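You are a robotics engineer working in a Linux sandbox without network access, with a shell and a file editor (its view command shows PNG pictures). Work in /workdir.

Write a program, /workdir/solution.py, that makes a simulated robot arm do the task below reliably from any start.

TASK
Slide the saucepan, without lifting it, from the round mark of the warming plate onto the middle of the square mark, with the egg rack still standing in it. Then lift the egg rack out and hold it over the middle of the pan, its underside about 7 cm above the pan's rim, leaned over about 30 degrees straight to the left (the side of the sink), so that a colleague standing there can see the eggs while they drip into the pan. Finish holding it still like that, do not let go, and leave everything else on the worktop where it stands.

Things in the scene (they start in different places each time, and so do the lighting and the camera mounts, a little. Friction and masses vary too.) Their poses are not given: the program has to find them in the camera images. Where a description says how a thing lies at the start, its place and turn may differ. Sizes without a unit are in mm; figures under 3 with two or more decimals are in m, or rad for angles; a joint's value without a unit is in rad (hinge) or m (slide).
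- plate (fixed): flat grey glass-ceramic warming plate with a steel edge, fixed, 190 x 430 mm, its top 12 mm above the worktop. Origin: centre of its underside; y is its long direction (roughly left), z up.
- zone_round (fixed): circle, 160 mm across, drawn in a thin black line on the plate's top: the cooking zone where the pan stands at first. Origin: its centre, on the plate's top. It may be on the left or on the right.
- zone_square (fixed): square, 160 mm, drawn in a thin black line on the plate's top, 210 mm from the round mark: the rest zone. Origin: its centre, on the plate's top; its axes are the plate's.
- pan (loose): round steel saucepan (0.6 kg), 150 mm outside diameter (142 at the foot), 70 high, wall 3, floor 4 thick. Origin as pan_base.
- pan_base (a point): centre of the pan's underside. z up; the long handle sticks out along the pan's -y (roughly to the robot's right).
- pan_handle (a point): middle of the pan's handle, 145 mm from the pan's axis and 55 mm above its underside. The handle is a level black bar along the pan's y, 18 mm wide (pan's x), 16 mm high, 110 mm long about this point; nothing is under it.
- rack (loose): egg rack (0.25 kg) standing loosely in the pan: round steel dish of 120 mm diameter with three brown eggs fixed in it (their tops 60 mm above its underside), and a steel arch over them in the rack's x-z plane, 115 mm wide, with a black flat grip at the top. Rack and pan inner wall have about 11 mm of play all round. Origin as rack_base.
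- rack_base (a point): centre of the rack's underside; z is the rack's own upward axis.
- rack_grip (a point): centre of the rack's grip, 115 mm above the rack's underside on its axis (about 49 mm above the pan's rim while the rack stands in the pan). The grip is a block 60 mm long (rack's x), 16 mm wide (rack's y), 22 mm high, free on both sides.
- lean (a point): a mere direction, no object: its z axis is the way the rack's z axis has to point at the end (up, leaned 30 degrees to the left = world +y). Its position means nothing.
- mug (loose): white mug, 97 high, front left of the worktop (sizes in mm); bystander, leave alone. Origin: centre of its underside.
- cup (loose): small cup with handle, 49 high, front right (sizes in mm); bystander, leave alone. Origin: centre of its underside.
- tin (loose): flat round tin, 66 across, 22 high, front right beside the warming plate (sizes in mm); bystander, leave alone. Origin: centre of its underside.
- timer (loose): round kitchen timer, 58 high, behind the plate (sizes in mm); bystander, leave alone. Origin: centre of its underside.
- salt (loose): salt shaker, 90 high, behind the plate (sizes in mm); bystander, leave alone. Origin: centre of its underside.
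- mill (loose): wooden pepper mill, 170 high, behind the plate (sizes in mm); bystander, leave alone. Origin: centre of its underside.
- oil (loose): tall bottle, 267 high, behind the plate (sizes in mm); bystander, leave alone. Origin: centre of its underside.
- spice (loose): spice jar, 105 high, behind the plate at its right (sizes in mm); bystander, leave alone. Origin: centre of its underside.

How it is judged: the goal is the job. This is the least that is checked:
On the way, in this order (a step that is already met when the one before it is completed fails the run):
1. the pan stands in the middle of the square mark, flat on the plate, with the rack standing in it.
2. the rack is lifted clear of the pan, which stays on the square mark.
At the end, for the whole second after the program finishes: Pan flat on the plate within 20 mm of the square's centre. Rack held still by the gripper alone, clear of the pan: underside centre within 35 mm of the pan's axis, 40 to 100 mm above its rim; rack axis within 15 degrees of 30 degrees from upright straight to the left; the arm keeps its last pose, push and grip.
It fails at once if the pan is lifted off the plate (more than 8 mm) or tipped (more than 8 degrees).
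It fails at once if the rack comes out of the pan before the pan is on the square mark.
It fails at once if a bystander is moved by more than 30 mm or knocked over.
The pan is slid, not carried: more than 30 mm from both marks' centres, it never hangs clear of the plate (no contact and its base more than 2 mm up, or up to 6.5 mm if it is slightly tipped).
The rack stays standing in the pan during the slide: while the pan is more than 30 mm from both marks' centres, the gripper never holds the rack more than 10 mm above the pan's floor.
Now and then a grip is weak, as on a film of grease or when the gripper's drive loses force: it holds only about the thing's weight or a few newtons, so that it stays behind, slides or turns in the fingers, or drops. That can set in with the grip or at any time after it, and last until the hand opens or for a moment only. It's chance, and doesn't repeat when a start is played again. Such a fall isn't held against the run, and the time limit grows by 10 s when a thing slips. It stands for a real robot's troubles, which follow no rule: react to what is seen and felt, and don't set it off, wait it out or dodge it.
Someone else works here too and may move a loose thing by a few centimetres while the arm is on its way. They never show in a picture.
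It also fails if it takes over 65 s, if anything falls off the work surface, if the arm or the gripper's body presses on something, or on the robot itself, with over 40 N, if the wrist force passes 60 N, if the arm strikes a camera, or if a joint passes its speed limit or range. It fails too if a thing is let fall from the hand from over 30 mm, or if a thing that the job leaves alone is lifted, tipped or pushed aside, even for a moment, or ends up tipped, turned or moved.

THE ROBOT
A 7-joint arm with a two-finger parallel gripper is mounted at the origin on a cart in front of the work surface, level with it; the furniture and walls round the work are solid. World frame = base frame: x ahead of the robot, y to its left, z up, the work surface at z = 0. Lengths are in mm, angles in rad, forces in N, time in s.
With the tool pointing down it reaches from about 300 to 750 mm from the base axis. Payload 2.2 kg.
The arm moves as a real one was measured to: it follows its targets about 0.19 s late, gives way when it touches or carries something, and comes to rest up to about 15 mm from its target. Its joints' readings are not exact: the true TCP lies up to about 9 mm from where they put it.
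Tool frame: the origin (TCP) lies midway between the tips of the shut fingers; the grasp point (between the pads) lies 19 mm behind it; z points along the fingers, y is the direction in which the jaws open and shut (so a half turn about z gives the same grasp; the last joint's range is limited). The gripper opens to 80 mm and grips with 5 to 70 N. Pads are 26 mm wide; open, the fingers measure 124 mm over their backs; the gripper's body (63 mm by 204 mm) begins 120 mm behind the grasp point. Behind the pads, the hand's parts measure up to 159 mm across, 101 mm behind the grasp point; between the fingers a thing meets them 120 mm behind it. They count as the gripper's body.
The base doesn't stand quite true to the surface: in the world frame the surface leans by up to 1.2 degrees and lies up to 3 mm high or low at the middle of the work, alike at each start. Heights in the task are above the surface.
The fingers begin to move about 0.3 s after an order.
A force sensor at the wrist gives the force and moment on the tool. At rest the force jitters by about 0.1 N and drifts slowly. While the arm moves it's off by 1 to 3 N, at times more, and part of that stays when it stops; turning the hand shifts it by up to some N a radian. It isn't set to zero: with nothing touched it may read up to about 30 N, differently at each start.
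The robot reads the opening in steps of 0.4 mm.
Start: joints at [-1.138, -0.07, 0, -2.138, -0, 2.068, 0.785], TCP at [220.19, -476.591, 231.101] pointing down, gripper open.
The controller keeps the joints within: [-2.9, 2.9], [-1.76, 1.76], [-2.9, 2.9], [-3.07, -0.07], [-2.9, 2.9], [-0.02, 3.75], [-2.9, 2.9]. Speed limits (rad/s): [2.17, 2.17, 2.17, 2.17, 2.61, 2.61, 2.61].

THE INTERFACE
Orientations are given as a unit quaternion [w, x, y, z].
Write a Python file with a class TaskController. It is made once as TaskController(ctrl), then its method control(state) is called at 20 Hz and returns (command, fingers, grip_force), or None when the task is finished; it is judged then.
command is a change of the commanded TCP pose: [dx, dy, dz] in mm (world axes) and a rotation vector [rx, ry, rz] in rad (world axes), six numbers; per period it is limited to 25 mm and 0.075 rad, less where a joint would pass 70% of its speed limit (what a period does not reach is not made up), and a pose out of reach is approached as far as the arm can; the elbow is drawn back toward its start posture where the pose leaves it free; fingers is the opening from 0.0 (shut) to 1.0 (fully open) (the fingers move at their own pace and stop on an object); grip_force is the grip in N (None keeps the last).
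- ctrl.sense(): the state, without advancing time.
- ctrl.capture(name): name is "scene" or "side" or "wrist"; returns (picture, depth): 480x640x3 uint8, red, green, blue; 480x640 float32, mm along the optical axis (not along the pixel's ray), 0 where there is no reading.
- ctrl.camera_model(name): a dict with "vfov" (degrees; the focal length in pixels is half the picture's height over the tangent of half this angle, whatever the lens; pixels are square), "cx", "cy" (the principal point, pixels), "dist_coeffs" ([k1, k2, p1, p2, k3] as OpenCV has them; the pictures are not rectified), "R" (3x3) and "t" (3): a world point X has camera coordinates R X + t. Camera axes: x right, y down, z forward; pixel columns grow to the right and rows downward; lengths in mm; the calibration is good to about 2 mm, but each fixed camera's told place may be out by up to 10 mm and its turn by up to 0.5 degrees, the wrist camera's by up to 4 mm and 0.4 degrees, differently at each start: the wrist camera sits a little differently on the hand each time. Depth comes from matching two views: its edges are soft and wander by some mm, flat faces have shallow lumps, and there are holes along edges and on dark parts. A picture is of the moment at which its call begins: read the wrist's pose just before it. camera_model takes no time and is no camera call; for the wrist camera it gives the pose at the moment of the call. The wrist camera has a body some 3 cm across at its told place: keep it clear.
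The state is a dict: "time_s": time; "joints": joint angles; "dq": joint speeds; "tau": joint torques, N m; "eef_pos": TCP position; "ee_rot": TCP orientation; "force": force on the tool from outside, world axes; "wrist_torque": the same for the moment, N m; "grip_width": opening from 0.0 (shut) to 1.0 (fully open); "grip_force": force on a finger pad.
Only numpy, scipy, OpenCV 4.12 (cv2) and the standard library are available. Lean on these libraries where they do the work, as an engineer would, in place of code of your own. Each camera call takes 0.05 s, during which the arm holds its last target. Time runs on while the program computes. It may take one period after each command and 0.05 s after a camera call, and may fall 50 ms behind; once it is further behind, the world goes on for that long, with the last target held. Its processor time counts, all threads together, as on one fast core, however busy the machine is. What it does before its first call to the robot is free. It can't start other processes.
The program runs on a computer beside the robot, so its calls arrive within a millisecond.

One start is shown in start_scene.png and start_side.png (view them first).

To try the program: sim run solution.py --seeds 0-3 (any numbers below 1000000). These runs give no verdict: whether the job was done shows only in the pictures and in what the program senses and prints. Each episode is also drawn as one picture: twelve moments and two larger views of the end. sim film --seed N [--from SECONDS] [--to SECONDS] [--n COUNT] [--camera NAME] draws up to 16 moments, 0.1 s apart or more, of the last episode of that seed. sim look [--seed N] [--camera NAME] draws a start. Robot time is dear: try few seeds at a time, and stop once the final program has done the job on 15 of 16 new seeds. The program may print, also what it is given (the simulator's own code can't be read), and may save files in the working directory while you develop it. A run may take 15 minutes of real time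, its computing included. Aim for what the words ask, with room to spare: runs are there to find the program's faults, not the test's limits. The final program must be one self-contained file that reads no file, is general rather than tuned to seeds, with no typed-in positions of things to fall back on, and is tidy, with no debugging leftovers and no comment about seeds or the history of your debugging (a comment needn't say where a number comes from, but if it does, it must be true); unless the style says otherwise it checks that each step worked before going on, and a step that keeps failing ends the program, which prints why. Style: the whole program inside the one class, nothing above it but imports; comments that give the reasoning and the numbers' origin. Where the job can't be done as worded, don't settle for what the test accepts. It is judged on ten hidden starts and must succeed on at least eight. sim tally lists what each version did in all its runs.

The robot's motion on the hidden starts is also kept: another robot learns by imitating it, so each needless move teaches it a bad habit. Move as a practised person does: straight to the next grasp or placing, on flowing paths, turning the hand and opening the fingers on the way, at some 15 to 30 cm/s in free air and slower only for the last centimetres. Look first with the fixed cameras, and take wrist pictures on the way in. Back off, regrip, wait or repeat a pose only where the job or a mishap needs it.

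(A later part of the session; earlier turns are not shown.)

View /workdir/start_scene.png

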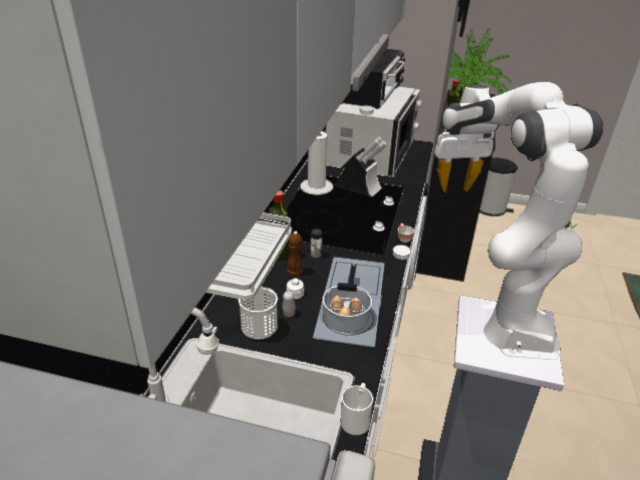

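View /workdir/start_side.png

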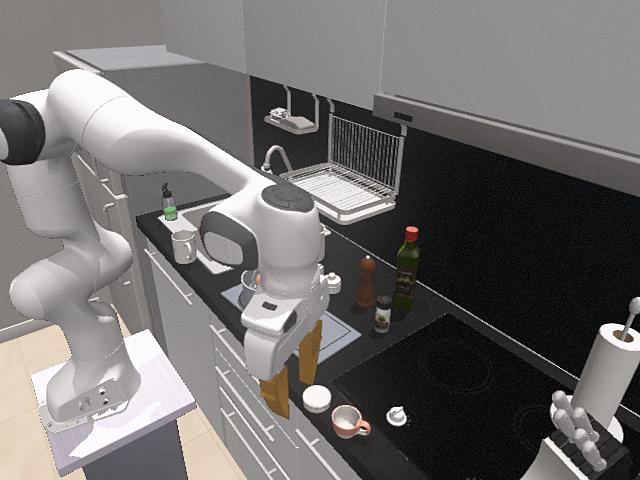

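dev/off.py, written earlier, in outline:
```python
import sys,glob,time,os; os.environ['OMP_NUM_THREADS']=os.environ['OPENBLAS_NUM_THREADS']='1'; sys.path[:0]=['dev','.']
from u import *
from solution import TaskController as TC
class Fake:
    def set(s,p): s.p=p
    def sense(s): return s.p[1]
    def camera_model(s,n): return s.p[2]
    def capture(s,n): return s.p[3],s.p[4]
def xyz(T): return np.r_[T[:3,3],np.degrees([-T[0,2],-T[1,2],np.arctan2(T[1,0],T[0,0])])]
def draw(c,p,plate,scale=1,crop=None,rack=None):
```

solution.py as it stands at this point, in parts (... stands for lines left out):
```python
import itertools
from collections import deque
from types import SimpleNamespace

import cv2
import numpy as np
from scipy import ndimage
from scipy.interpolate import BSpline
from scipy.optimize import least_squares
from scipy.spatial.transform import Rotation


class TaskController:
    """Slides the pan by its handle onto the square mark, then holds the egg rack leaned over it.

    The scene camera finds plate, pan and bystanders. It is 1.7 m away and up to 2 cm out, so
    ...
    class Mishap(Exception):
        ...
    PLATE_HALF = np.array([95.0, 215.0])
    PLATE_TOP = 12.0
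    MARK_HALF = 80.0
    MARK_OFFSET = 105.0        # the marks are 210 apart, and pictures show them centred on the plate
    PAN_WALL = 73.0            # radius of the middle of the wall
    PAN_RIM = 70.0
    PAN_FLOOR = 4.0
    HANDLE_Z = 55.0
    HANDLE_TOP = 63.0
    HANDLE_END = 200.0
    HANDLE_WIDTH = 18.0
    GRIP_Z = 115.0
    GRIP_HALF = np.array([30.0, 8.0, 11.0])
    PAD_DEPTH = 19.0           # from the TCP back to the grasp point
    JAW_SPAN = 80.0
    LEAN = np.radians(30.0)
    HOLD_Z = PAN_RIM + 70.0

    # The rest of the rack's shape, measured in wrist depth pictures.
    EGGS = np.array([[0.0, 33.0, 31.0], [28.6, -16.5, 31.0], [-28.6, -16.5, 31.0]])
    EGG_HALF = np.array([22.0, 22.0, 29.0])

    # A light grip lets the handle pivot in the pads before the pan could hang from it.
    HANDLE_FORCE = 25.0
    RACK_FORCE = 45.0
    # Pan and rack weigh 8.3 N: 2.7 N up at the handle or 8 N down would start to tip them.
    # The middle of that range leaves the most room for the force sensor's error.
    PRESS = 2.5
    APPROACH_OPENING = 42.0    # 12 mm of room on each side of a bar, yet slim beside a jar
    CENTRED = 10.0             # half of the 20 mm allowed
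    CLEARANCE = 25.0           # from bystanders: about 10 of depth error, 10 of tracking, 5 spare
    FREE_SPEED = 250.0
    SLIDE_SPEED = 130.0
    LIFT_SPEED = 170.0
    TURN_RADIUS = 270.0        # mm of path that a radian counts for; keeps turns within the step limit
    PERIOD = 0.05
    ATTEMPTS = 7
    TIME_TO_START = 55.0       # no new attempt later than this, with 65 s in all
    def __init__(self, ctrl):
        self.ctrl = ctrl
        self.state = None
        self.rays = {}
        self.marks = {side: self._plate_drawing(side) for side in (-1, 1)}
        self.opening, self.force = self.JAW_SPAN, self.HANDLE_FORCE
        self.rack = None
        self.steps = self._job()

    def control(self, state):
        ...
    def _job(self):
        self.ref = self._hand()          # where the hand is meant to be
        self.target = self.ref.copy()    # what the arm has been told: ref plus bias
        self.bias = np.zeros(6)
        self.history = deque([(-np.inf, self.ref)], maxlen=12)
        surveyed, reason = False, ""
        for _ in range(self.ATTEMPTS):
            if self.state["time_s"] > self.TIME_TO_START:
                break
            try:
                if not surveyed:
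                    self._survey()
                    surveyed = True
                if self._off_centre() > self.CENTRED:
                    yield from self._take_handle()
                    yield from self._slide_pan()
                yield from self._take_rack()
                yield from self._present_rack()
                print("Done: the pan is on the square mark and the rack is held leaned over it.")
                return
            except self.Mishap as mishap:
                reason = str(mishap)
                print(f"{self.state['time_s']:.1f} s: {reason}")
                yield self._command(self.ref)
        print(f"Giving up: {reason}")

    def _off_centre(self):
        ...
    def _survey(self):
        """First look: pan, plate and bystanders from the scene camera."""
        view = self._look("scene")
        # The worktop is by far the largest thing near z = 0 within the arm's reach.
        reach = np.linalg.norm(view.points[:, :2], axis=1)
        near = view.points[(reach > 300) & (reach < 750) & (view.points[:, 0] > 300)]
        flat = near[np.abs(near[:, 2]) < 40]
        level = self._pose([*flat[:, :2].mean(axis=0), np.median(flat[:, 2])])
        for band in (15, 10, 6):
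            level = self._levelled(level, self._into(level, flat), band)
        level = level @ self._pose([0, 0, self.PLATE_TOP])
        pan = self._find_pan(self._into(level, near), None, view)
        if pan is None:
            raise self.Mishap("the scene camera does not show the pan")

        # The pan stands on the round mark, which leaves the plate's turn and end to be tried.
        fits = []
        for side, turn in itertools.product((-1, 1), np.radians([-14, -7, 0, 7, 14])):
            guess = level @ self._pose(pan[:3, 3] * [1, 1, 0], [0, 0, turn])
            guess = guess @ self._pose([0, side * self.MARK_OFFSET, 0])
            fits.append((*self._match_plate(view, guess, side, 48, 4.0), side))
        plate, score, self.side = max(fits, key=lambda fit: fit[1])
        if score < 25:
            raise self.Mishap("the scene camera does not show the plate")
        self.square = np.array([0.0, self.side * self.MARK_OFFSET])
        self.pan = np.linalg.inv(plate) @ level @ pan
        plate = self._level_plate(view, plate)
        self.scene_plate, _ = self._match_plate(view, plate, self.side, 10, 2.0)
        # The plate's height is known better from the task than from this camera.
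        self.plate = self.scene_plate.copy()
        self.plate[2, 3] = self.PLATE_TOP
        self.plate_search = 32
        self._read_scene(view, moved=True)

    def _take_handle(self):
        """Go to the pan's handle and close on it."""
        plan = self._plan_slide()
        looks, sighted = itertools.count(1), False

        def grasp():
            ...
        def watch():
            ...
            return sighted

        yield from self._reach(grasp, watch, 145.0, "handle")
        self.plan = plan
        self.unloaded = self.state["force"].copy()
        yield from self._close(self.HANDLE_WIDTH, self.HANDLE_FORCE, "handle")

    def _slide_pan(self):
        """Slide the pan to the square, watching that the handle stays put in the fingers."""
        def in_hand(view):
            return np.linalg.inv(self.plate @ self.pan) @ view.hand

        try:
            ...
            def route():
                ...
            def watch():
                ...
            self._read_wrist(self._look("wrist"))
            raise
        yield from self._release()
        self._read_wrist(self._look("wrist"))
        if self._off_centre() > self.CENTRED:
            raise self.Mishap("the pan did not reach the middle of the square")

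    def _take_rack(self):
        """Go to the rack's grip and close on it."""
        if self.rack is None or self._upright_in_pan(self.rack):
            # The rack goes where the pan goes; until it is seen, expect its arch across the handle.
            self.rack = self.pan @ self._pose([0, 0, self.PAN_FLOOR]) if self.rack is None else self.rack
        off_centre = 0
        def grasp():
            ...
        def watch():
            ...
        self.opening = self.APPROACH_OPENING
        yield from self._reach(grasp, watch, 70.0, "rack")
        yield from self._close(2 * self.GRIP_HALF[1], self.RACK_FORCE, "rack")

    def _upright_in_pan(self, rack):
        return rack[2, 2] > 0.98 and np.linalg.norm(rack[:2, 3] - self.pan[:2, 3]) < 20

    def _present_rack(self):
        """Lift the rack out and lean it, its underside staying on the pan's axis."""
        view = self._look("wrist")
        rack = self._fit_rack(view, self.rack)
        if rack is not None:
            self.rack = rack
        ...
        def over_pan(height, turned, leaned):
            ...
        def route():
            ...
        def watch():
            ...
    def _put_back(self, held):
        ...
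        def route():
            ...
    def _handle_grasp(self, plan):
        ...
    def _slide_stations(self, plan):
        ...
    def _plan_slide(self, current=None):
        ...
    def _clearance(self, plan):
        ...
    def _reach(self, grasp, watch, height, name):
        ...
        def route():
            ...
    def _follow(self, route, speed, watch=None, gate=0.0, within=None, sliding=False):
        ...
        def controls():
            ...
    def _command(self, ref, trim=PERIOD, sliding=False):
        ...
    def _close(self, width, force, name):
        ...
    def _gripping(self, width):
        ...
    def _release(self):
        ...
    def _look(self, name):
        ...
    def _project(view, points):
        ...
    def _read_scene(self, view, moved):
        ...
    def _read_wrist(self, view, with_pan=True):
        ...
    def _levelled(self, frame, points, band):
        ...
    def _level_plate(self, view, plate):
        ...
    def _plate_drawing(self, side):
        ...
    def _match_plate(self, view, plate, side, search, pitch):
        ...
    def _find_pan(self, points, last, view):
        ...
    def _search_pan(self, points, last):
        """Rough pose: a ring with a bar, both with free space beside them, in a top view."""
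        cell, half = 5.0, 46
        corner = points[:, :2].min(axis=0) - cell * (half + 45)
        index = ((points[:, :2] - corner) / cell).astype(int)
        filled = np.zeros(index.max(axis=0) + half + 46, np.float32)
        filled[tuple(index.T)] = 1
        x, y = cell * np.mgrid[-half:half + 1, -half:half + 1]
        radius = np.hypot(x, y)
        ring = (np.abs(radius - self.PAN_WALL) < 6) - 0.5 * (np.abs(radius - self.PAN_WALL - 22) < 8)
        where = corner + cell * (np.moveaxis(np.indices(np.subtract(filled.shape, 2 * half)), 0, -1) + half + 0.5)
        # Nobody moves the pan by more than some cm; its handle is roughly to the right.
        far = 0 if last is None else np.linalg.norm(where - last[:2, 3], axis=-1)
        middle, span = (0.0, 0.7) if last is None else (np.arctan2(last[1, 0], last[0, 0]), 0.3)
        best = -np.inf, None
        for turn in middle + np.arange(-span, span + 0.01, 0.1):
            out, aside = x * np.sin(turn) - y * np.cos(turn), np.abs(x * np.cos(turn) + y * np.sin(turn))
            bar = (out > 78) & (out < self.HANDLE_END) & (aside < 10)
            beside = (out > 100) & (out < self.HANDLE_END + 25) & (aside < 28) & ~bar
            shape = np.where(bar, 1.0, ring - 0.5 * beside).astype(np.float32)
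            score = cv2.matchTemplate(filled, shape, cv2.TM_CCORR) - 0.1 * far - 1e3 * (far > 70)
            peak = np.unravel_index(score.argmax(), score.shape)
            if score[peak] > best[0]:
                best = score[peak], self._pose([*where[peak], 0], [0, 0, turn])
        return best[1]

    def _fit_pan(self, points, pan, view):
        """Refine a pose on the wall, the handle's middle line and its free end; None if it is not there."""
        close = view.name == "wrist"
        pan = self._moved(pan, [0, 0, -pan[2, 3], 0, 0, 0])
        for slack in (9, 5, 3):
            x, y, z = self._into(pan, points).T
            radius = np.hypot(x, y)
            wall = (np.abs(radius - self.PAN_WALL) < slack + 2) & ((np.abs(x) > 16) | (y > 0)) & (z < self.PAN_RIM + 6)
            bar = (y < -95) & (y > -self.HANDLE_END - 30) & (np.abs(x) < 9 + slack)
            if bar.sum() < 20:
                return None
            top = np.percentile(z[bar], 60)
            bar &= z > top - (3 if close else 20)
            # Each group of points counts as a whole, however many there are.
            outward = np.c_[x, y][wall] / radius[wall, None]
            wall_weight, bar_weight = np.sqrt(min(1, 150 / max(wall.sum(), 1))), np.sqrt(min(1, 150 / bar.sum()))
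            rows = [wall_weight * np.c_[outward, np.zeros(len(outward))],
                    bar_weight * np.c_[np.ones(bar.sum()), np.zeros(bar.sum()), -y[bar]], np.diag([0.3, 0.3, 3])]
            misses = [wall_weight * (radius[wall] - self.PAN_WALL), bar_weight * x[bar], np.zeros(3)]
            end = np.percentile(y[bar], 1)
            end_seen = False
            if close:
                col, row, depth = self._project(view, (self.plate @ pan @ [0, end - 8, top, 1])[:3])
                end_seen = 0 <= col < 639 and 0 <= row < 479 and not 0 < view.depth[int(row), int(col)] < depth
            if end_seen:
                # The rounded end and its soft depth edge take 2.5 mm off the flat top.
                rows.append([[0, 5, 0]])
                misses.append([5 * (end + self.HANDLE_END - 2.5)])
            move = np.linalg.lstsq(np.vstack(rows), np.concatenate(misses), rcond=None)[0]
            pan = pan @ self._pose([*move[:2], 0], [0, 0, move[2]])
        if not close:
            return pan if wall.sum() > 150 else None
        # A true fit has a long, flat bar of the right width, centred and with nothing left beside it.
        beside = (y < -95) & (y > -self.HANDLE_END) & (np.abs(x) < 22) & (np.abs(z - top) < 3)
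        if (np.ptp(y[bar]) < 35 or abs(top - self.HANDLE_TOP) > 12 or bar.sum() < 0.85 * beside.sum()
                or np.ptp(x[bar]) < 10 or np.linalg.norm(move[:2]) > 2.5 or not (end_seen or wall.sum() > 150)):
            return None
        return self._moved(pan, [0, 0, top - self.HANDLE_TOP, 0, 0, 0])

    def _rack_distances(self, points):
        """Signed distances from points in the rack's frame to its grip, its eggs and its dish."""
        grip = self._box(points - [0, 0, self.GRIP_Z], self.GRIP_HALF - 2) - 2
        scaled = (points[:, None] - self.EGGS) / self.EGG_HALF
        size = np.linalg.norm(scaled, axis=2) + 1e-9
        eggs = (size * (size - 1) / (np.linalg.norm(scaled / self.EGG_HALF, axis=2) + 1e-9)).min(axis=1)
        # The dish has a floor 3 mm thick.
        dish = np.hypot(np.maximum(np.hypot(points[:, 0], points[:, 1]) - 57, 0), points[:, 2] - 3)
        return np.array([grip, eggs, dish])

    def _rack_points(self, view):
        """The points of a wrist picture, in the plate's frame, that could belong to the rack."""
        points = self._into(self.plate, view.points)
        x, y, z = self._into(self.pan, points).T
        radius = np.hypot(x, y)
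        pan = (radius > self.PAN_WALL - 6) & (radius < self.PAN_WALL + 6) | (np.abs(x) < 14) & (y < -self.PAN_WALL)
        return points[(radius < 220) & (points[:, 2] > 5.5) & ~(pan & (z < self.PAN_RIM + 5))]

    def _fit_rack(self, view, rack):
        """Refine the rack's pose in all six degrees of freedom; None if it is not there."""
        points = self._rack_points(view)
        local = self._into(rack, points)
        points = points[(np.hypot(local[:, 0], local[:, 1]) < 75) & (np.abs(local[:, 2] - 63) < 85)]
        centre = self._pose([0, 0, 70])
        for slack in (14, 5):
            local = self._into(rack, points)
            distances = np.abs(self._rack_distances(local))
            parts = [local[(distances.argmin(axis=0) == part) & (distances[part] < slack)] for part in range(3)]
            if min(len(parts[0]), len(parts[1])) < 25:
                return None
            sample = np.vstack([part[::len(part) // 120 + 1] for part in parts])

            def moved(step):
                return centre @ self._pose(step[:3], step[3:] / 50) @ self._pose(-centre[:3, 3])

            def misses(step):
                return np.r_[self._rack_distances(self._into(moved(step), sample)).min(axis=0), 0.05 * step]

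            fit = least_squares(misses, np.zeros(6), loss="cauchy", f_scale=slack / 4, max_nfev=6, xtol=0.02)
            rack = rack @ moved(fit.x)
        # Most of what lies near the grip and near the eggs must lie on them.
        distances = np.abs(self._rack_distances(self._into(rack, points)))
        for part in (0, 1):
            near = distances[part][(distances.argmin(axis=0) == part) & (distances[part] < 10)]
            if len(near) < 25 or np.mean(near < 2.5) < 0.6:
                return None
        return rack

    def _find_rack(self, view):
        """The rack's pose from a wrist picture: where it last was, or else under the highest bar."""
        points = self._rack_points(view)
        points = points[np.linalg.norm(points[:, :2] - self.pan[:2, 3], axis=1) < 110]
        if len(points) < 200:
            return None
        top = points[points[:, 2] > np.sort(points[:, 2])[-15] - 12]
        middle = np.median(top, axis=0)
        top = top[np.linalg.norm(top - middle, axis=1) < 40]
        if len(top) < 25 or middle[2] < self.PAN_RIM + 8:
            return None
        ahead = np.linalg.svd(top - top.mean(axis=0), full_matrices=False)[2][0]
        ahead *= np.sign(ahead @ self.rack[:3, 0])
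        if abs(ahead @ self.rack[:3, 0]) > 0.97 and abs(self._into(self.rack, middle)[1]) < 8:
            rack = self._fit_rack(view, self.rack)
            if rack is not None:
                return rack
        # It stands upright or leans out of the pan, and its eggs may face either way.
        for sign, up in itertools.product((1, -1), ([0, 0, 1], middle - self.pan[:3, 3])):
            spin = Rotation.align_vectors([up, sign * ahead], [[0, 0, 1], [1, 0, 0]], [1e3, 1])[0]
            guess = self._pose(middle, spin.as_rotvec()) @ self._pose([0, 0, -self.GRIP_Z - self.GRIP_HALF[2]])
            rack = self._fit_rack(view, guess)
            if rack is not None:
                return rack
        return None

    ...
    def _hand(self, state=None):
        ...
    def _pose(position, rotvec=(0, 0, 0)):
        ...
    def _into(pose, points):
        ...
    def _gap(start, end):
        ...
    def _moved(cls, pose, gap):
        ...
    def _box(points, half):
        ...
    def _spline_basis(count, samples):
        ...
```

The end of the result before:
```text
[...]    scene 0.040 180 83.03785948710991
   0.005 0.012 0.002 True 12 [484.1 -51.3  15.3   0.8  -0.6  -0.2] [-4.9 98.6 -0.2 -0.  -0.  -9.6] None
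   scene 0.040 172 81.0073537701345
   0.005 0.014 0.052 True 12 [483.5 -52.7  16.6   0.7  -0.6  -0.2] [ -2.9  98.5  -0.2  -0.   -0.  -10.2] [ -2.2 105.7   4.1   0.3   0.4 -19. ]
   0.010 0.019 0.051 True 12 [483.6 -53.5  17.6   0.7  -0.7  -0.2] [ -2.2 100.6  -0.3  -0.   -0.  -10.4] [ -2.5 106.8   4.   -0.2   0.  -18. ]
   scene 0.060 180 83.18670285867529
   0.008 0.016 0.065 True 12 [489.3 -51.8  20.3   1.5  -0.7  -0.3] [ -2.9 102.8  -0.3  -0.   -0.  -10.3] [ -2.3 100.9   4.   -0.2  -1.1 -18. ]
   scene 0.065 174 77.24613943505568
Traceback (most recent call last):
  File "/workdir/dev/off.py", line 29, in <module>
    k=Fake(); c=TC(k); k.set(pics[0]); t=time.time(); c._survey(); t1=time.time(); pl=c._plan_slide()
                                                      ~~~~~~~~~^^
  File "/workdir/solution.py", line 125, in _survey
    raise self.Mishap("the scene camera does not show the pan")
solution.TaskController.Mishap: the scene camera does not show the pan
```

```bash
cd /workdir; cat > dev/d.py <<'E'
import sys; sys.path[:0]=['dev','.']
from off import *
pics=pickle.load(open('dev/p_528_-129.pkl','rb'))[1]
class D(TC):
    def _search_pan(s,p,l):
        r=super()._search_pan(p,l); print(xyz(r))
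        im=np.zeros((1000,1400,3),'u1'); im[(800-p[:,0]).astype(int),(700-p[:,1]).astype(int).clip(0,1399)]=cv2.applyColorMap(((p[:,2]-25)*4.5).astype('u1')[:,None],cv2.COLORMAP_TURBO)[:,0]
        cv2.imwrite('dev/c.png',cv2.dilate(im[:550],np.ones((2,2)))); s.p=p; return r
    def _levelled(s,*a):
        r=super()._levelled(*a); print('lev',xyz(r)); return r
k=Fake(); c=D(k); k.set(pics[0]); c._survey()
E
python3 dev/d.py 2>&1 | head
```

View /workdir/dev/c.png

```text
lev [512.2  69.5  -5.    0.7   0.3  -0. ]
lev [512.2  69.5  -5.7   0.8   0.4  -0. ]
lev [512.2  69.5  -6.4   0.9   0.4  -0. ]
[  18.5 -187.6    0.    -0.    -0.    11.5]
Traceback (most recent call last):
  File "/workdir/dev/d.py", line 11, in <module>
    k=Fake(); c=D(k); k.set(pics[0]); c._survey()
                                      ~~~~~~~~~^^
  File "/workdir/solution.py", line 125, in _survey
    raise self.Mishap("the scene camera does not show the pan")
```

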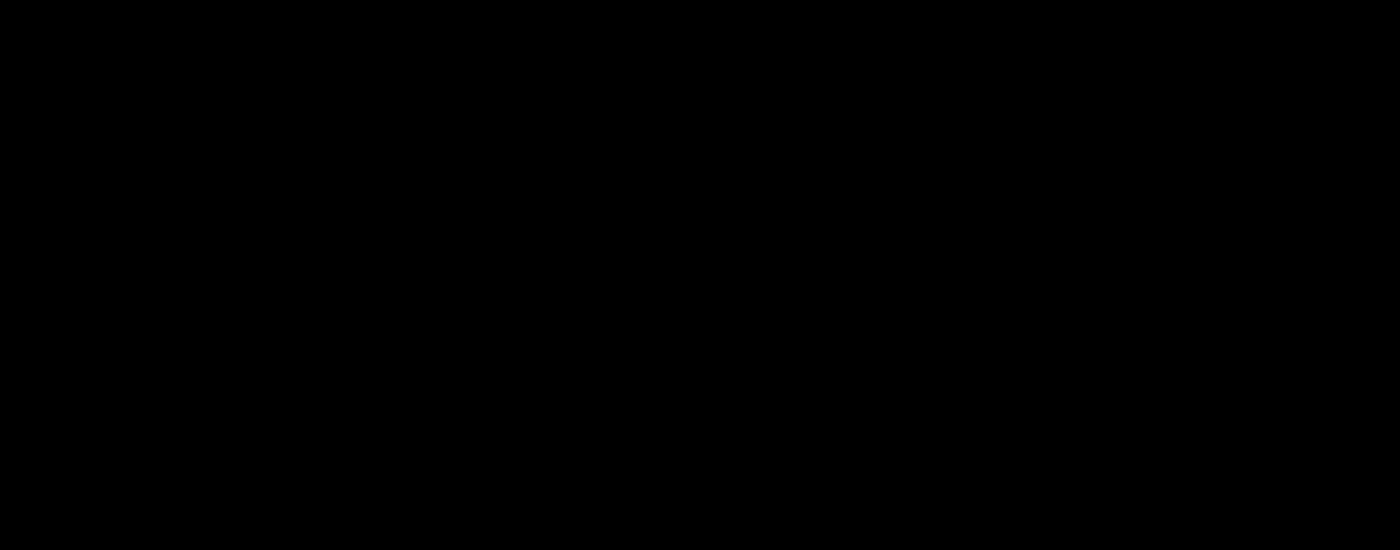

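```bash
cd /workdir; python3 - <<'E'
s=open('solution.py').read()
def rep(a,b):
    global s
    assert s.count(a)==1,a
    s=s.replace(a,b)
def between(a,b,new):
    global s
    i=s.index(a); j=s.index(b,i); s=s[:i]+new+s[j:]
rep("""            if bar.sum() < 20:
                return None
            top = np.percentile(z[bar], 60)
""","""            # From the scene camera the rack may hide the handle; the turn then stays rough.
            if close and bar.sum() < 20:
                return None
            top = np.percentile(z[bar], 60) if close else self.HANDLE_TOP
""")
rep("wall_weight, bar_weight = np.sqrt(min(1, 150 / max(wall.sum(), 1))), np.sqrt(min(1, 150 / bar.sum()))","wall_weight, bar_weight = np.sqrt(150 / np.maximum([wall.sum(), bar.sum()], 150))")
rep("np.diag([0.3, 0.3, 3])]","np.diag([0.3, 0.3, 100])]")
rep("""            end = np.percentile(y[bar], 1)
            end_seen = False
            if close:
""","""            end_seen = False
            if close:
                end = np.percentile(y[bar], 1)
""")
rep("(np.arctan2(last[1, 0], last[0, 0]), 0.3)","(np.arctan2(last[1, 0], last[0, 0]), 0.4)")
rep("- 0.1 * far - 1e3 * (far > 70)","- 0.1 * far - 1e3 * (far > 70)\n            score -= 8 * abs(turn - middle)")
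between("    def _rack_distances","    def _rack_points",'''    def _rack_field(self):
        """Signed distance to the rack, its gradient and the nearest part (grip, eggs, dish) on a grid."""
        nodes = np.moveaxis(np.indices((81, 81, 86)), 0, -1) * self.FIELD_CELL + self.FIELD_CORNER
        grip = self._box(nodes - [0, 0, self.GRIP_Z], self.GRIP_HALF - 2) - 2
        scaled = (nodes[..., None, :] - self.EGGS) / self.EGG_HALF
        size = np.linalg.norm(scaled, axis=-1)
        eggs = (size * (size - 1) / (np.linalg.norm(scaled / self.EGG_HALF, axis=-1) + 1e-9)).min(axis=-1)
        # The dish's floor is 3 mm thick; it is given a body below so that its top has a sign.
        beyond = np.stack([np.hypot(nodes[..., 0], nodes[..., 1]) - 57, nodes[..., 2] - 3], axis=-1)
        dish = np.linalg.norm(np.maximum(beyond, 0), axis=-1) + np.minimum(beyond.max(axis=-1), 0)
        parts = np.array([grip, eggs, dish])
        distance = parts.min(axis=0)
        return distance, np.stack(np.gradient(distance, self.FIELD_CELL), axis=-1), parts.argmin(axis=0)

    def _rack_distance(self, points):
        """Look points in the rack's frame up in the field: distance, normal and part."""
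        index = np.rint((points - self.FIELD_CORNER) / self.FIELD_CELL).astype(int)
        index = np.clip(index, 0, np.subtract(self.field[0].shape, 1))
        distance, normal, part = (layer[tuple(index.T)] for layer in self.field)
        return distance + (normal * (points - self.FIELD_CORNER - self.FIELD_CELL * index)).sum(axis=1), normal, part

''')
between("        centre = self._pose([0, 0, 70])","    def _find_rack",'''        points = points[::len(points) // 1500 + 1]
        centre = np.array([0, 0, 70.0])
        # Point-to-surface steps with a shrinking tolerance; each of the three parts counts alike.
        for slack in (16, 16, 12, 12, 8, 8, 5, 5, 4):
            local = self._into(rack, points)
            distance, normal, part = self._rack_distance(local)
            weight = np.clip(1 - (distance / slack) ** 2, 0, None)
            counts = np.bincount(part, weight > 0, 3)
            if counts[:2].min() < 12:
                return None
            weight *= np.sqrt(100 / np.maximum(counts, 100))[part]
            rows = np.c_[normal, np.cross(local - centre, normal) / 50] * weight[:, None]
            step = np.linalg.solve(rows.T @ rows + 0.3 * np.eye(6), rows.T @ (distance * weight))
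            rack = rack @ self._pose(centre + step[:3], step[3:] / 50) @ self._pose(-centre)
        # Most of what lies near the grip and near the eggs must lie on them.
        for name in (0, 1):
            near = np.abs(distance[(part == name) & (np.abs(distance) < 10)])
            if np.mean(near < 2.5) < 0.6:
                return None
        return rack

''')
rep("from scipy.optimize import least_squares\n","")
rep("    EGG_HALF = np.array([22.0, 22.0, 29.0])\n","    EGG_HALF = np.array([22.0, 22.0, 29.0])\n    FIELD_CORNER = np.array([-80.0, -80.0, -20.0])\n    FIELD_CELL = 2.0\n")
rep("        self.opening, self.force = self.JAW_SPAN","        self.field = self._rack_field()\n        self.opening, self.force = self.JAW_SPAN")
open('solution.py','w').write(s)
E
python3 dev/off.py | cut -c1-190
```

View /workdir/dev/a.png

View /workdir/dev/b.png

```text
dev/g0.pkl 0.28 0.008 [535.5 -49.5  -8.8   0.2   0.4  -4.7] -1 [ -5.4 106.2   0.   -0.   -0.   -1.4] 590 namespace(along=135.0, turn=np.float64(0.0), early=False, roll=np.float64(0.0), cost=
dev/g1.pkl 0.29 0.034 [484.9  47.5   7.5  -0.    0.5  -5.8] 1 [ -8.5 -98.7   0.   -0.   -0.    6.2] 510 namespace(along=115.0, turn=np.float64(0.0), early=False, roll=np.float64(0.0), cost=1
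dev/g2.pkl 0.24 0.004 [517.6 -25.2  -0.6   0.1   0.2   5.2] -1 [ -0.6 104.9   0.   -0.   -0.   -4.9] 268 namespace(along=135.0, turn=np.float64(0.0), early=False, roll=np.float64(0.0), cost=
dev/g3.pkl 0.30 0.005 [530.8 -20.7  16.6   0.7  -0.2   1.1] -1 [  1.9 103.2   0.   -0.   -0.    3.8] 528 namespace(along=135.0, turn=np.float64(0.0), early=False, roll=np.float64(0.0), cost=
dev/g4.pkl 0.26 0.005 [504.5 -45.   16.3   0.7  -0.3  -2.2] -1 [ -3.2 106.6   0.   -0.   -0.    9.2] 256 namespace(along=135.0, turn=np.float64(0.0), early=False, roll=np.float64(0.0), cost=
dev/g5.pkl 0.23 0.003 [480.3 -56.6  17.6  -0.   -0.3  -4.7] 1 [  -2.2 -105.     0.    -0.    -0.    13.1] 166 namespace(along=155.0, turn=np.float64(0.0), early=False, roll=np.float64(0.0), 
dev/p_456_85.pkl 0.29 0.004 [480.6 -16.5   2.1   0.4   0.4   4.3] -1 [ -6.7 108.2   0.   -0.   -0.   -2.3] 62 namespace(along=135.0, turn=np.float64(0.0), early=False, roll=np.float64(0.0), 
   0.014 0.023 0.002 False 12 [473.9 -35.4  11.8   0.3  -0.5   3.7] [ -6.7 108.2   0.   -0.   -0.   -2.3] None
   0.008 0.016 0.016 True 12 [476.5 -33.7  14.7   0.7  -0.9   3.6] [ -6.8 105.   -0.2  -0.   -0.   -2.6] [ -5.9 108.3   3.8  -0.2   1.   19.2]
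   scene 0.039 66 123.43492285037685
   0.005 0.011 0.002 True 12 [477.4 -30.6  14.5   0.8  -0.9   3.7] [ -6.7 104.3  -0.2  -0.   -0.   -2.6] None
   scene 0.037 58 181.07776100383674
   0.005 0.010 0.009 True 12 [476.8 -33.4  16.1   1.   -0.8   3.6] [ -6.5 104.5  -0.3  -0.   -0.   -2.3] [ -7.  107.9   4.1  -0.4   0.7  19.4]
   0.005 0.011 0.012 True 12 [477.  -34.8  16.8   1.1  -0.7   3.6] [ -5.4 106.2  -0.2  -0.   -0.   -2.5] [ -9.4 105.9   4.    0.   -0.   19.1]
   scene 0.060 62 133.37615420776422
   0.007 0.015 0.014 True 12 [483.4 -33.   20.2   1.9  -0.6   3.6] [ -6.2 108.2  -0.2  -0.   -0.   -2.1] [ -7.9 102.    4.1  -0.1  -0.7  19.7]
   scene 0.060 46 179.6998593153499
dev/p_482_49.pkl 0.25 0.004 [476.6 -53.3  14.7   0.6  -0.1   0. ] -1 [ -2.7 104.2   0.   -0.   -0.  -10.5] 180 namespace(along=135.0, turn=np.float64(0.0), early=False, roll=np.float64(0.0),
   0.009 0.017 0.002 False 12 [480.7 -55.2  12.8   0.3  -0.6  -0.4] [ -2.7 104.2   0.   -0.   -0.  -10.5] None
   0.005 0.015 0.015 True 12 [483.2 -53.3  15.5   0.6  -0.7  -0.3] [ -3.9  98.8  -0.2  -0.   -0.  -10.2] [ -0.4 106.7   4.    0.4   1.  -18.2]
   scene 0.052 180 83.02892606735901
   0.005 0.012 0.002 True 12 [484.1 -51.3  15.3   0.8  -0.6  -0.1] [-4.8 98.6 -0.2 -0.  -0.  -9.6] None
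   scene 0.044 172 81.01638857421156
   0.005 0.012 0.011 True 12 [483.5 -52.7  16.6   0.7  -0.6  -0.2] [ -2.9  98.6  -0.2  -0.   -0.  -10.2] [ -2.4 105.6   4.1   0.2   0.2 -19.2]
   0.007 0.013 0.011 True 12 [483.6 -53.4  17.6   0.7  -0.7  -0.2] [ -2.3 100.5  -0.3  -0.   -0.  -10.4] [ -2.3 106.5   4.   -0.2  -0.1 -18.1]
   scene 0.053 182 83.1551972010395
   0.007 0.015 0.015 True 12 [489.3 -51.8  20.3   1.5  -0.7  -0.3] [ -2.9 102.8  -0.3  -0.   -0.  -10.3] [ -2.4 101.    4.   -0.2  -1.  -18.3]
   scene 0.045 174 77.23869889323343
dev/p_528_-129.pkl 0.31 0.015 [527.9  -6.1   3.    0.8   0.5   3.2] 1 [  -5.1 -113.4    0.    -0.    -0.    10.2] 472 namespace(along=155.0, turn=np.float64(-0.17453292519943295), early=Fals
   0.010 0.011 0.001 True 32 [528.6 -26.9  11.8   0.8   0.5   3.1] [  -5.9 -118.6    2.7   -0.    -0.    10. ] None
   0.005 0.012 0.010 True 32 [530.4 -25.3  10.2   0.4  -0.8   2.9] [  -6.8 -114.8    2.    -0.    -0.    10.4] [  -3.2 -110.7    5.    -0.1    1.     1.6]
   scene 0.052 480 39.46876858095547
   0.009 0.019 0.003 True 32 [530.7 -22.5  10.2   0.4  -0.8   2.8] [  -6.5 -115.6    2.2   -0.    -0.    10.6] None
   scene 0.048 468 39.46676617261531
   0.005 0.013 0.014 True 12 [531.5 -25.5  12.4   0.6  -1.2   2.8] [  -5.6 -116.4    0.3   -0.    -0.    10.9] [  -7.2 -113.9    4.1    0.3    0.3   -0.2]
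   0.006 0.014 0.013 True 12 [534.6 -25.8  14.    0.8  -1.1   2.5] [  -5.3 -114.6   -0.2   -0.    -0.    11.2] [  -7.1 -113.6    3.8    0.1   -0.1    1.7]
   scene 0.042 488 38.35874062334795
   0.005 0.012 0.010 True 12 [540.  -24.8  18.2   1.6  -1.1   2.6] [  -5.7 -112.    -0.3   -0.    -0.    11.4] [  -5.7 -116.8    4.     0.2   -1.     1.6]
   scene 0.042 492 36.29555753082216
```

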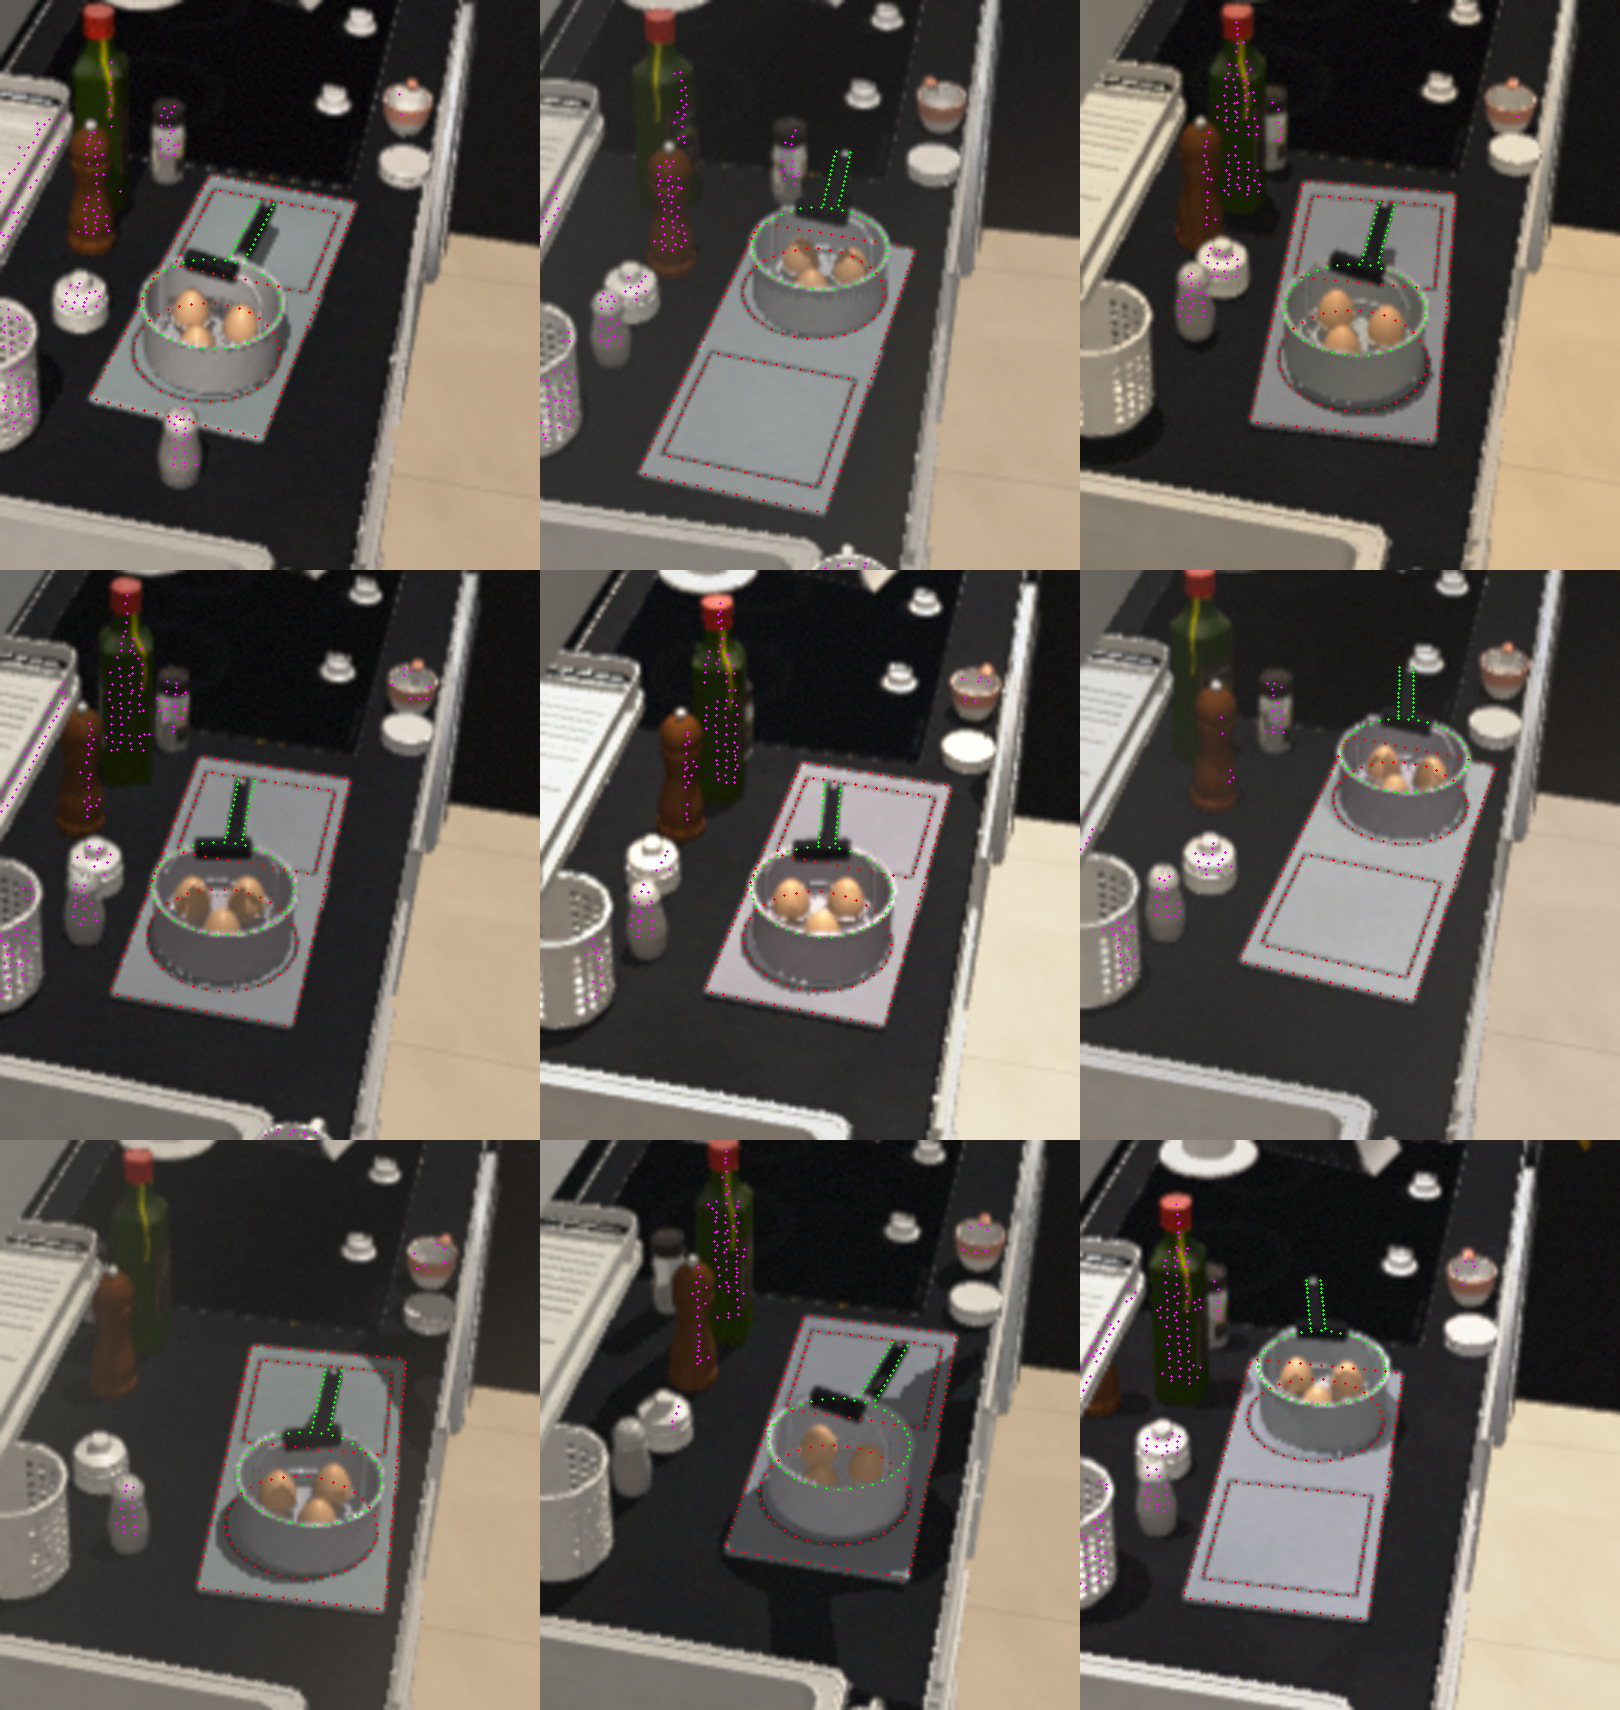

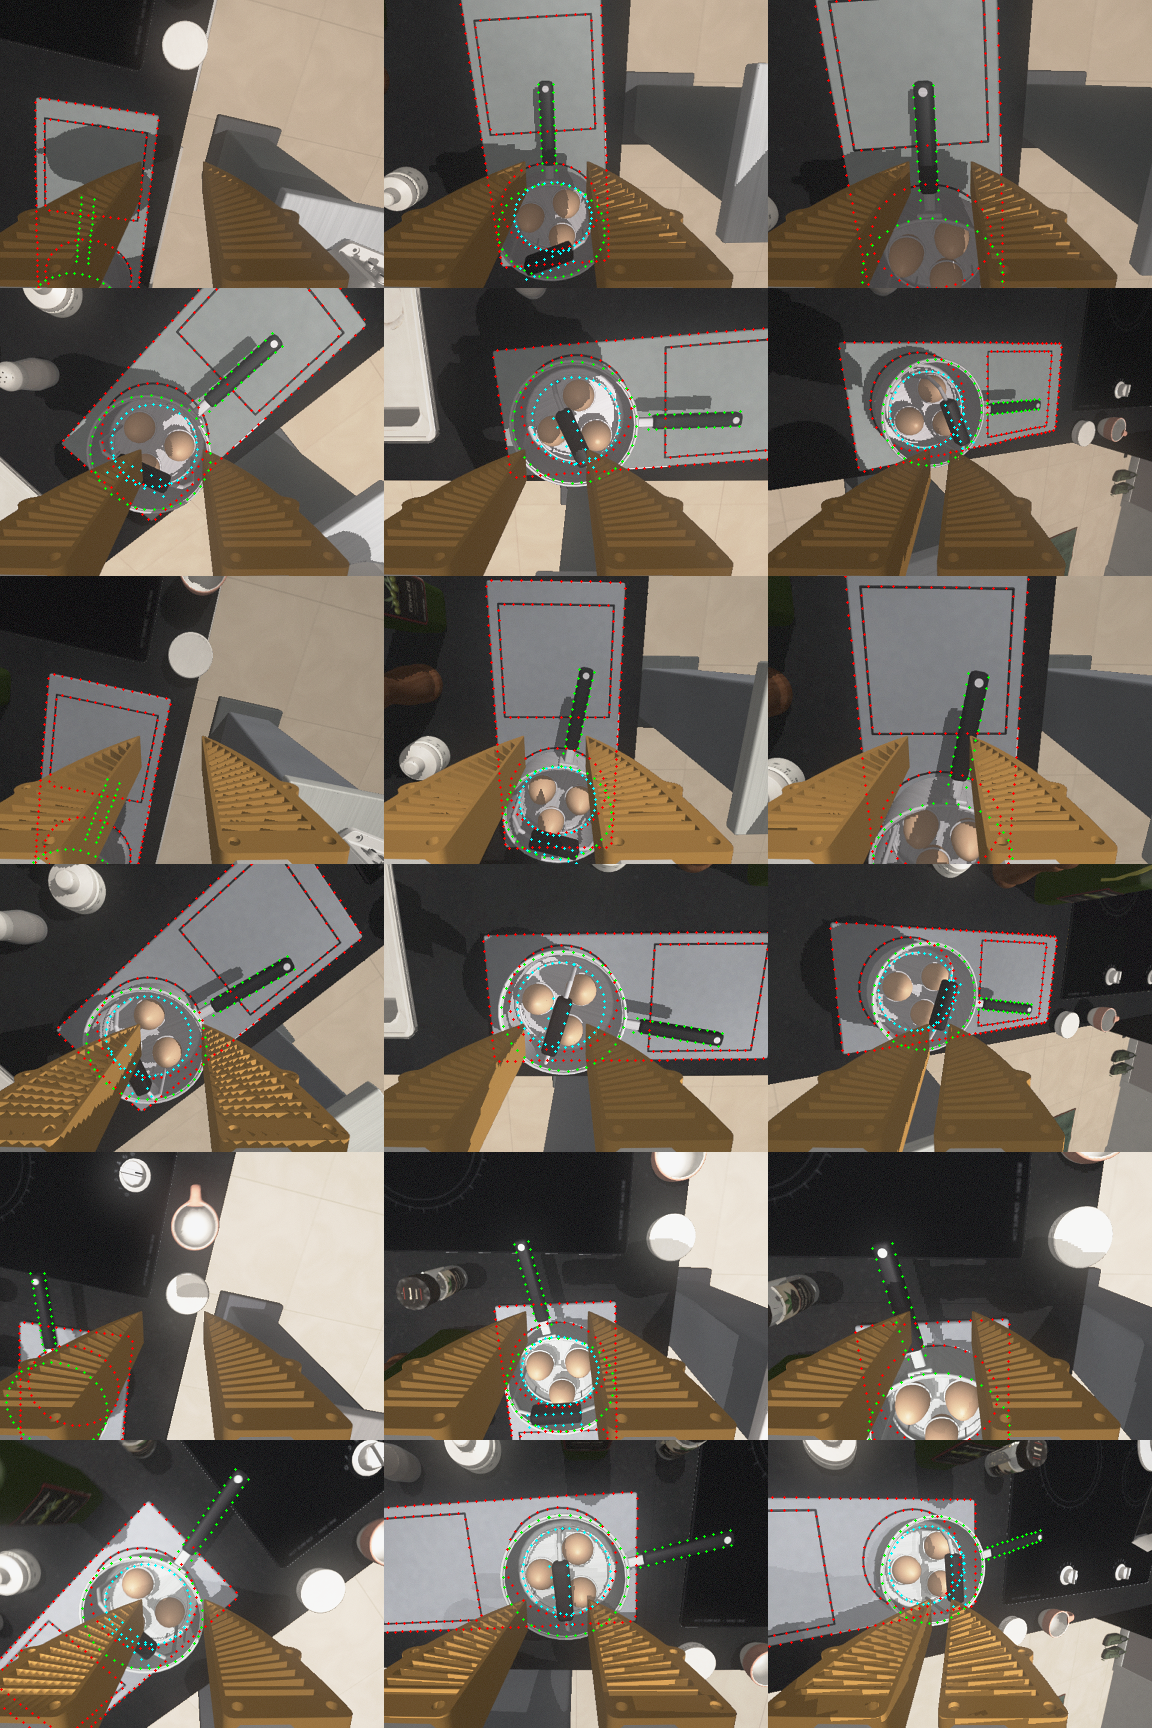

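```bash
cd /workdir; sed -i 's/CLEARANCE = 25.0           # from bystanders: about 10 of depth error, 10 of tracking, 5 spare/CLEARANCE = 30.0           # from bystanders: 10 for their unseen edges, 10 for tracking, 10 spare/' solution.py
cat > dev/tail.py <<'E'


import pickle, time, traceback
_Base = TaskController
class TaskController(_Base):
    def __init__(s, ctrl):
        s.log=[]; s.pics=[]; s.phase=''; s.notes=[]
        outer=s
        class C:
            sense=staticmethod(ctrl.sense); camera_model=staticmethod(ctrl.camera_model)
            def capture(_,n):
                st,m=ctrl.sense(),ctrl.camera_model(n); r=ctrl.capture(n); outer.pics.append((n,st,m,*r)); return r
        super().__init__(C())
        for n in ('_take_handle','_slide_pan','_take_rack','_present_rack','_put_back','_close','_release'):
            def w(f=getattr(s,n),n=n):
                def g(*a,**k):
                    old=s.phase; s.phase=n; s.notes.append('%s@%.1f'%(n[1:],s.state['time_s']))
                    try: return (yield from f(*a,**k))
                    finally: s.phase=old
                return g
            setattr(s,n,w())
    def hook(s,out): return out
    def control(s, st):
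        t=time.process_time()
        try: out=super().control(st)
        except Exception: traceback.print_exc(); print(traceback.format_exc()); out=None
        g=lambda n:getattr(s,n,None)
        s.log.append(dict(st=st,phase=s.phase,cpu=time.process_time()-t,out=out,**{n:g(n) for n in('ref','bias','plate','pan','rack','unloaded')}))
        if out is None:
            tag='%d_%d'%tuple(s.scene_plate[:2,3]) if g('scene_plate') is not None else 'x'
            r=s.plate@s.rack if s.rack is not None else np.eye(4); rp=s._into(s.pan,s.rack[:3,3]) if s.rack is not None else 0
            print(tag,' '.join(s.notes)); p=g('plan')
            if p: print('side',s.side,'plan',p.along,round(np.degrees(p.turn)),p.early,round(np.degrees(p.roll)),round(p.room))
            print('pan off',(s.pan[:2,3]-s.square).round(1),'rack',np.round(rp,1),'axis',np.degrees(np.arcsin(r[:2,2])).round(1))
            pickle.dump((s.log,s.pics if len(s.notes)>8 or KEEP else s.pics[:1]+s.pics[-1:],s.side),open(f'/workdir/dev/r_{tag}.pkl','wb'))
            return None
        return s.hook(out)
KEEP=True
E
cat > dev/show.py <<'E'
import sys; sys.path[:0]=['dev','.']
from off import *
log,pics,side=pickle.load(open(f'dev/r_{sys.argv[1]}.pkl','rb')); a,b,n=[float(x) for x in (sys.argv[2:]+['0','99','2'][len(sys.argv)-2:])]
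from scipy.spatial.transform import Rotation as Ro
for l in log[::int(n)]:
    st=l['st']
    if not a<=st['time_s']<=b: continue
    H=TC._pose(st['eef_pos'],Ro.from_quat(np.roll(st['ee_rot'],-1)).as_rotvec()); f=lambda v:' '.join('%.0f'%x for x in v); g=lambda v:' '.join('%.1f'%x for x in v)
    print('%.2f %s %.0fms|'%(st['time_s'],l['phase'][1:8],l['cpu']*1e3),f(H[:3,3]),'|e',f(TC._gap(H,l['ref'])*[1,1,1,57,57,57]),'|b',f(l['bias'][:3]),'|F',g(st['force']-(l['unloaded'] if l['unloaded'] is not None else log[0]['st']['force'])),'|w %.1f %.0f'%(st['grip_width']*80,st['grip_force']),'|pl',g(xyz(l['plate'])[[0,1,2,5]]),'|pan',g(xyz(l['pan'])[[0,1,2,5]]),'|rk',f(xyz(l['rack'])) if l['rack'] is not None else '')
E
cat solution.py dev/tail.py > dev/logged.py; sim run dev/logged.py --seeds 1,9
```

```text
seed 1: stopped at 13.46 s: the program stopped with an error, or used up its computing time (13.46 s, 0.06 s of it while the program computed)
  peaks (forces smoothed over 0.04 s; joint_speed as a share of its limit): {'wrist_N': 4.62, 'joint_speed': 0.36}
  printed:
    Traceback (most recent call last):
      File "/workdir/dev/logged.py", line 895, in control
        pickle.dump((s.log,s.pics if len(s.notes)>8 or KEEP else s.pics[:1]+s.pics[-1:],s.side),open(f'/workdir/dev/r_{tag}.pkl','wb'))
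        ~~~~~~~~~~~^^^^^^^^^^^^^^^^^^^^^^^^^^^^^^^^^^^^^^^^^^^^^^^^^^^^^^^^^^^^^^^^^^^^^^^^^^^^^^^^^^^^^^^^^^^^^^^^^^^^^^^^^^^^^^^^^^^^
    OSError: [Errno 27] File too large
    Done: the pan is on the square mark and the rack is held leaned over it.
    517_-25 take_handle@0.0 close@3.2 slide_pan@3.8 release@5.8 take_rack@6.3 close@9.0 present_rack@9.7
    side -1 plan 135.0 0 False 0 56
    pan off [ 7.9 -2.3] rack [ -1.6   0.2 138.9] axis [-0.1 30.1]
seed 9: stopped at 18.91 s: the program stopped with an error, or used up its computing time (18.91 s, 0.06 s of it while the program computed)
  peaks (forces smoothed over 0.04 s; joint_speed as a share of its limit): {'wrist_N': 4.5, 'joint_speed': 0.35}
  printed:
    Traceback (most recent call last):
      File "/workdir/dev/logged.py", line 895, in control
        pickle.dump((s.log,s.pics if len(s.notes)>8 or KEEP else s.pics[:1]+s.pics[-1:],s.side),open(f'/workdir/dev/r_{tag}.pkl','wb'))
        ~~~~~~~~~~~^^^^^^^^^^^^^^^^^^^^^^^^^^^^^^^^^^^^^^^^^^^^^^^^^^^^^^^^^^^^^^^^^^^^^^^^^^^^^^^^^^^^^^^^^^^^^^^^^^^^^^^^^^^^^^^^^^^^
    OSError: [Errno 27] File too large
    6.6 s: the pan did not reach the middle of the square
    9.1 s: the pan did not reach the middle of the square
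    Done: the pan is on the square mark and the rack is held leaned over it.
    527_-6 take_handle@0.0 close@2.8 slide_pan@3.4 release@6.1 take_handle@6.7 close@7.0 slide_pan@7.6 release@8.7 take_handle@9.2 close@9.5 slide_pan@10.1 release@11.2 take_rack@11.6 close@14.5 present_rack@15.1
    side 1 plan 155.0 0 False 0 61
    pan off [-4.8  2.1] rack [  3.5  -1.2 139.3] axis [-0.1 30.6]
seed 1 drawn, picture: /workdir/pics/film_11_1.png
seed 9 drawn, picture: /workdir/pics/film_11_9.png
2 run
```

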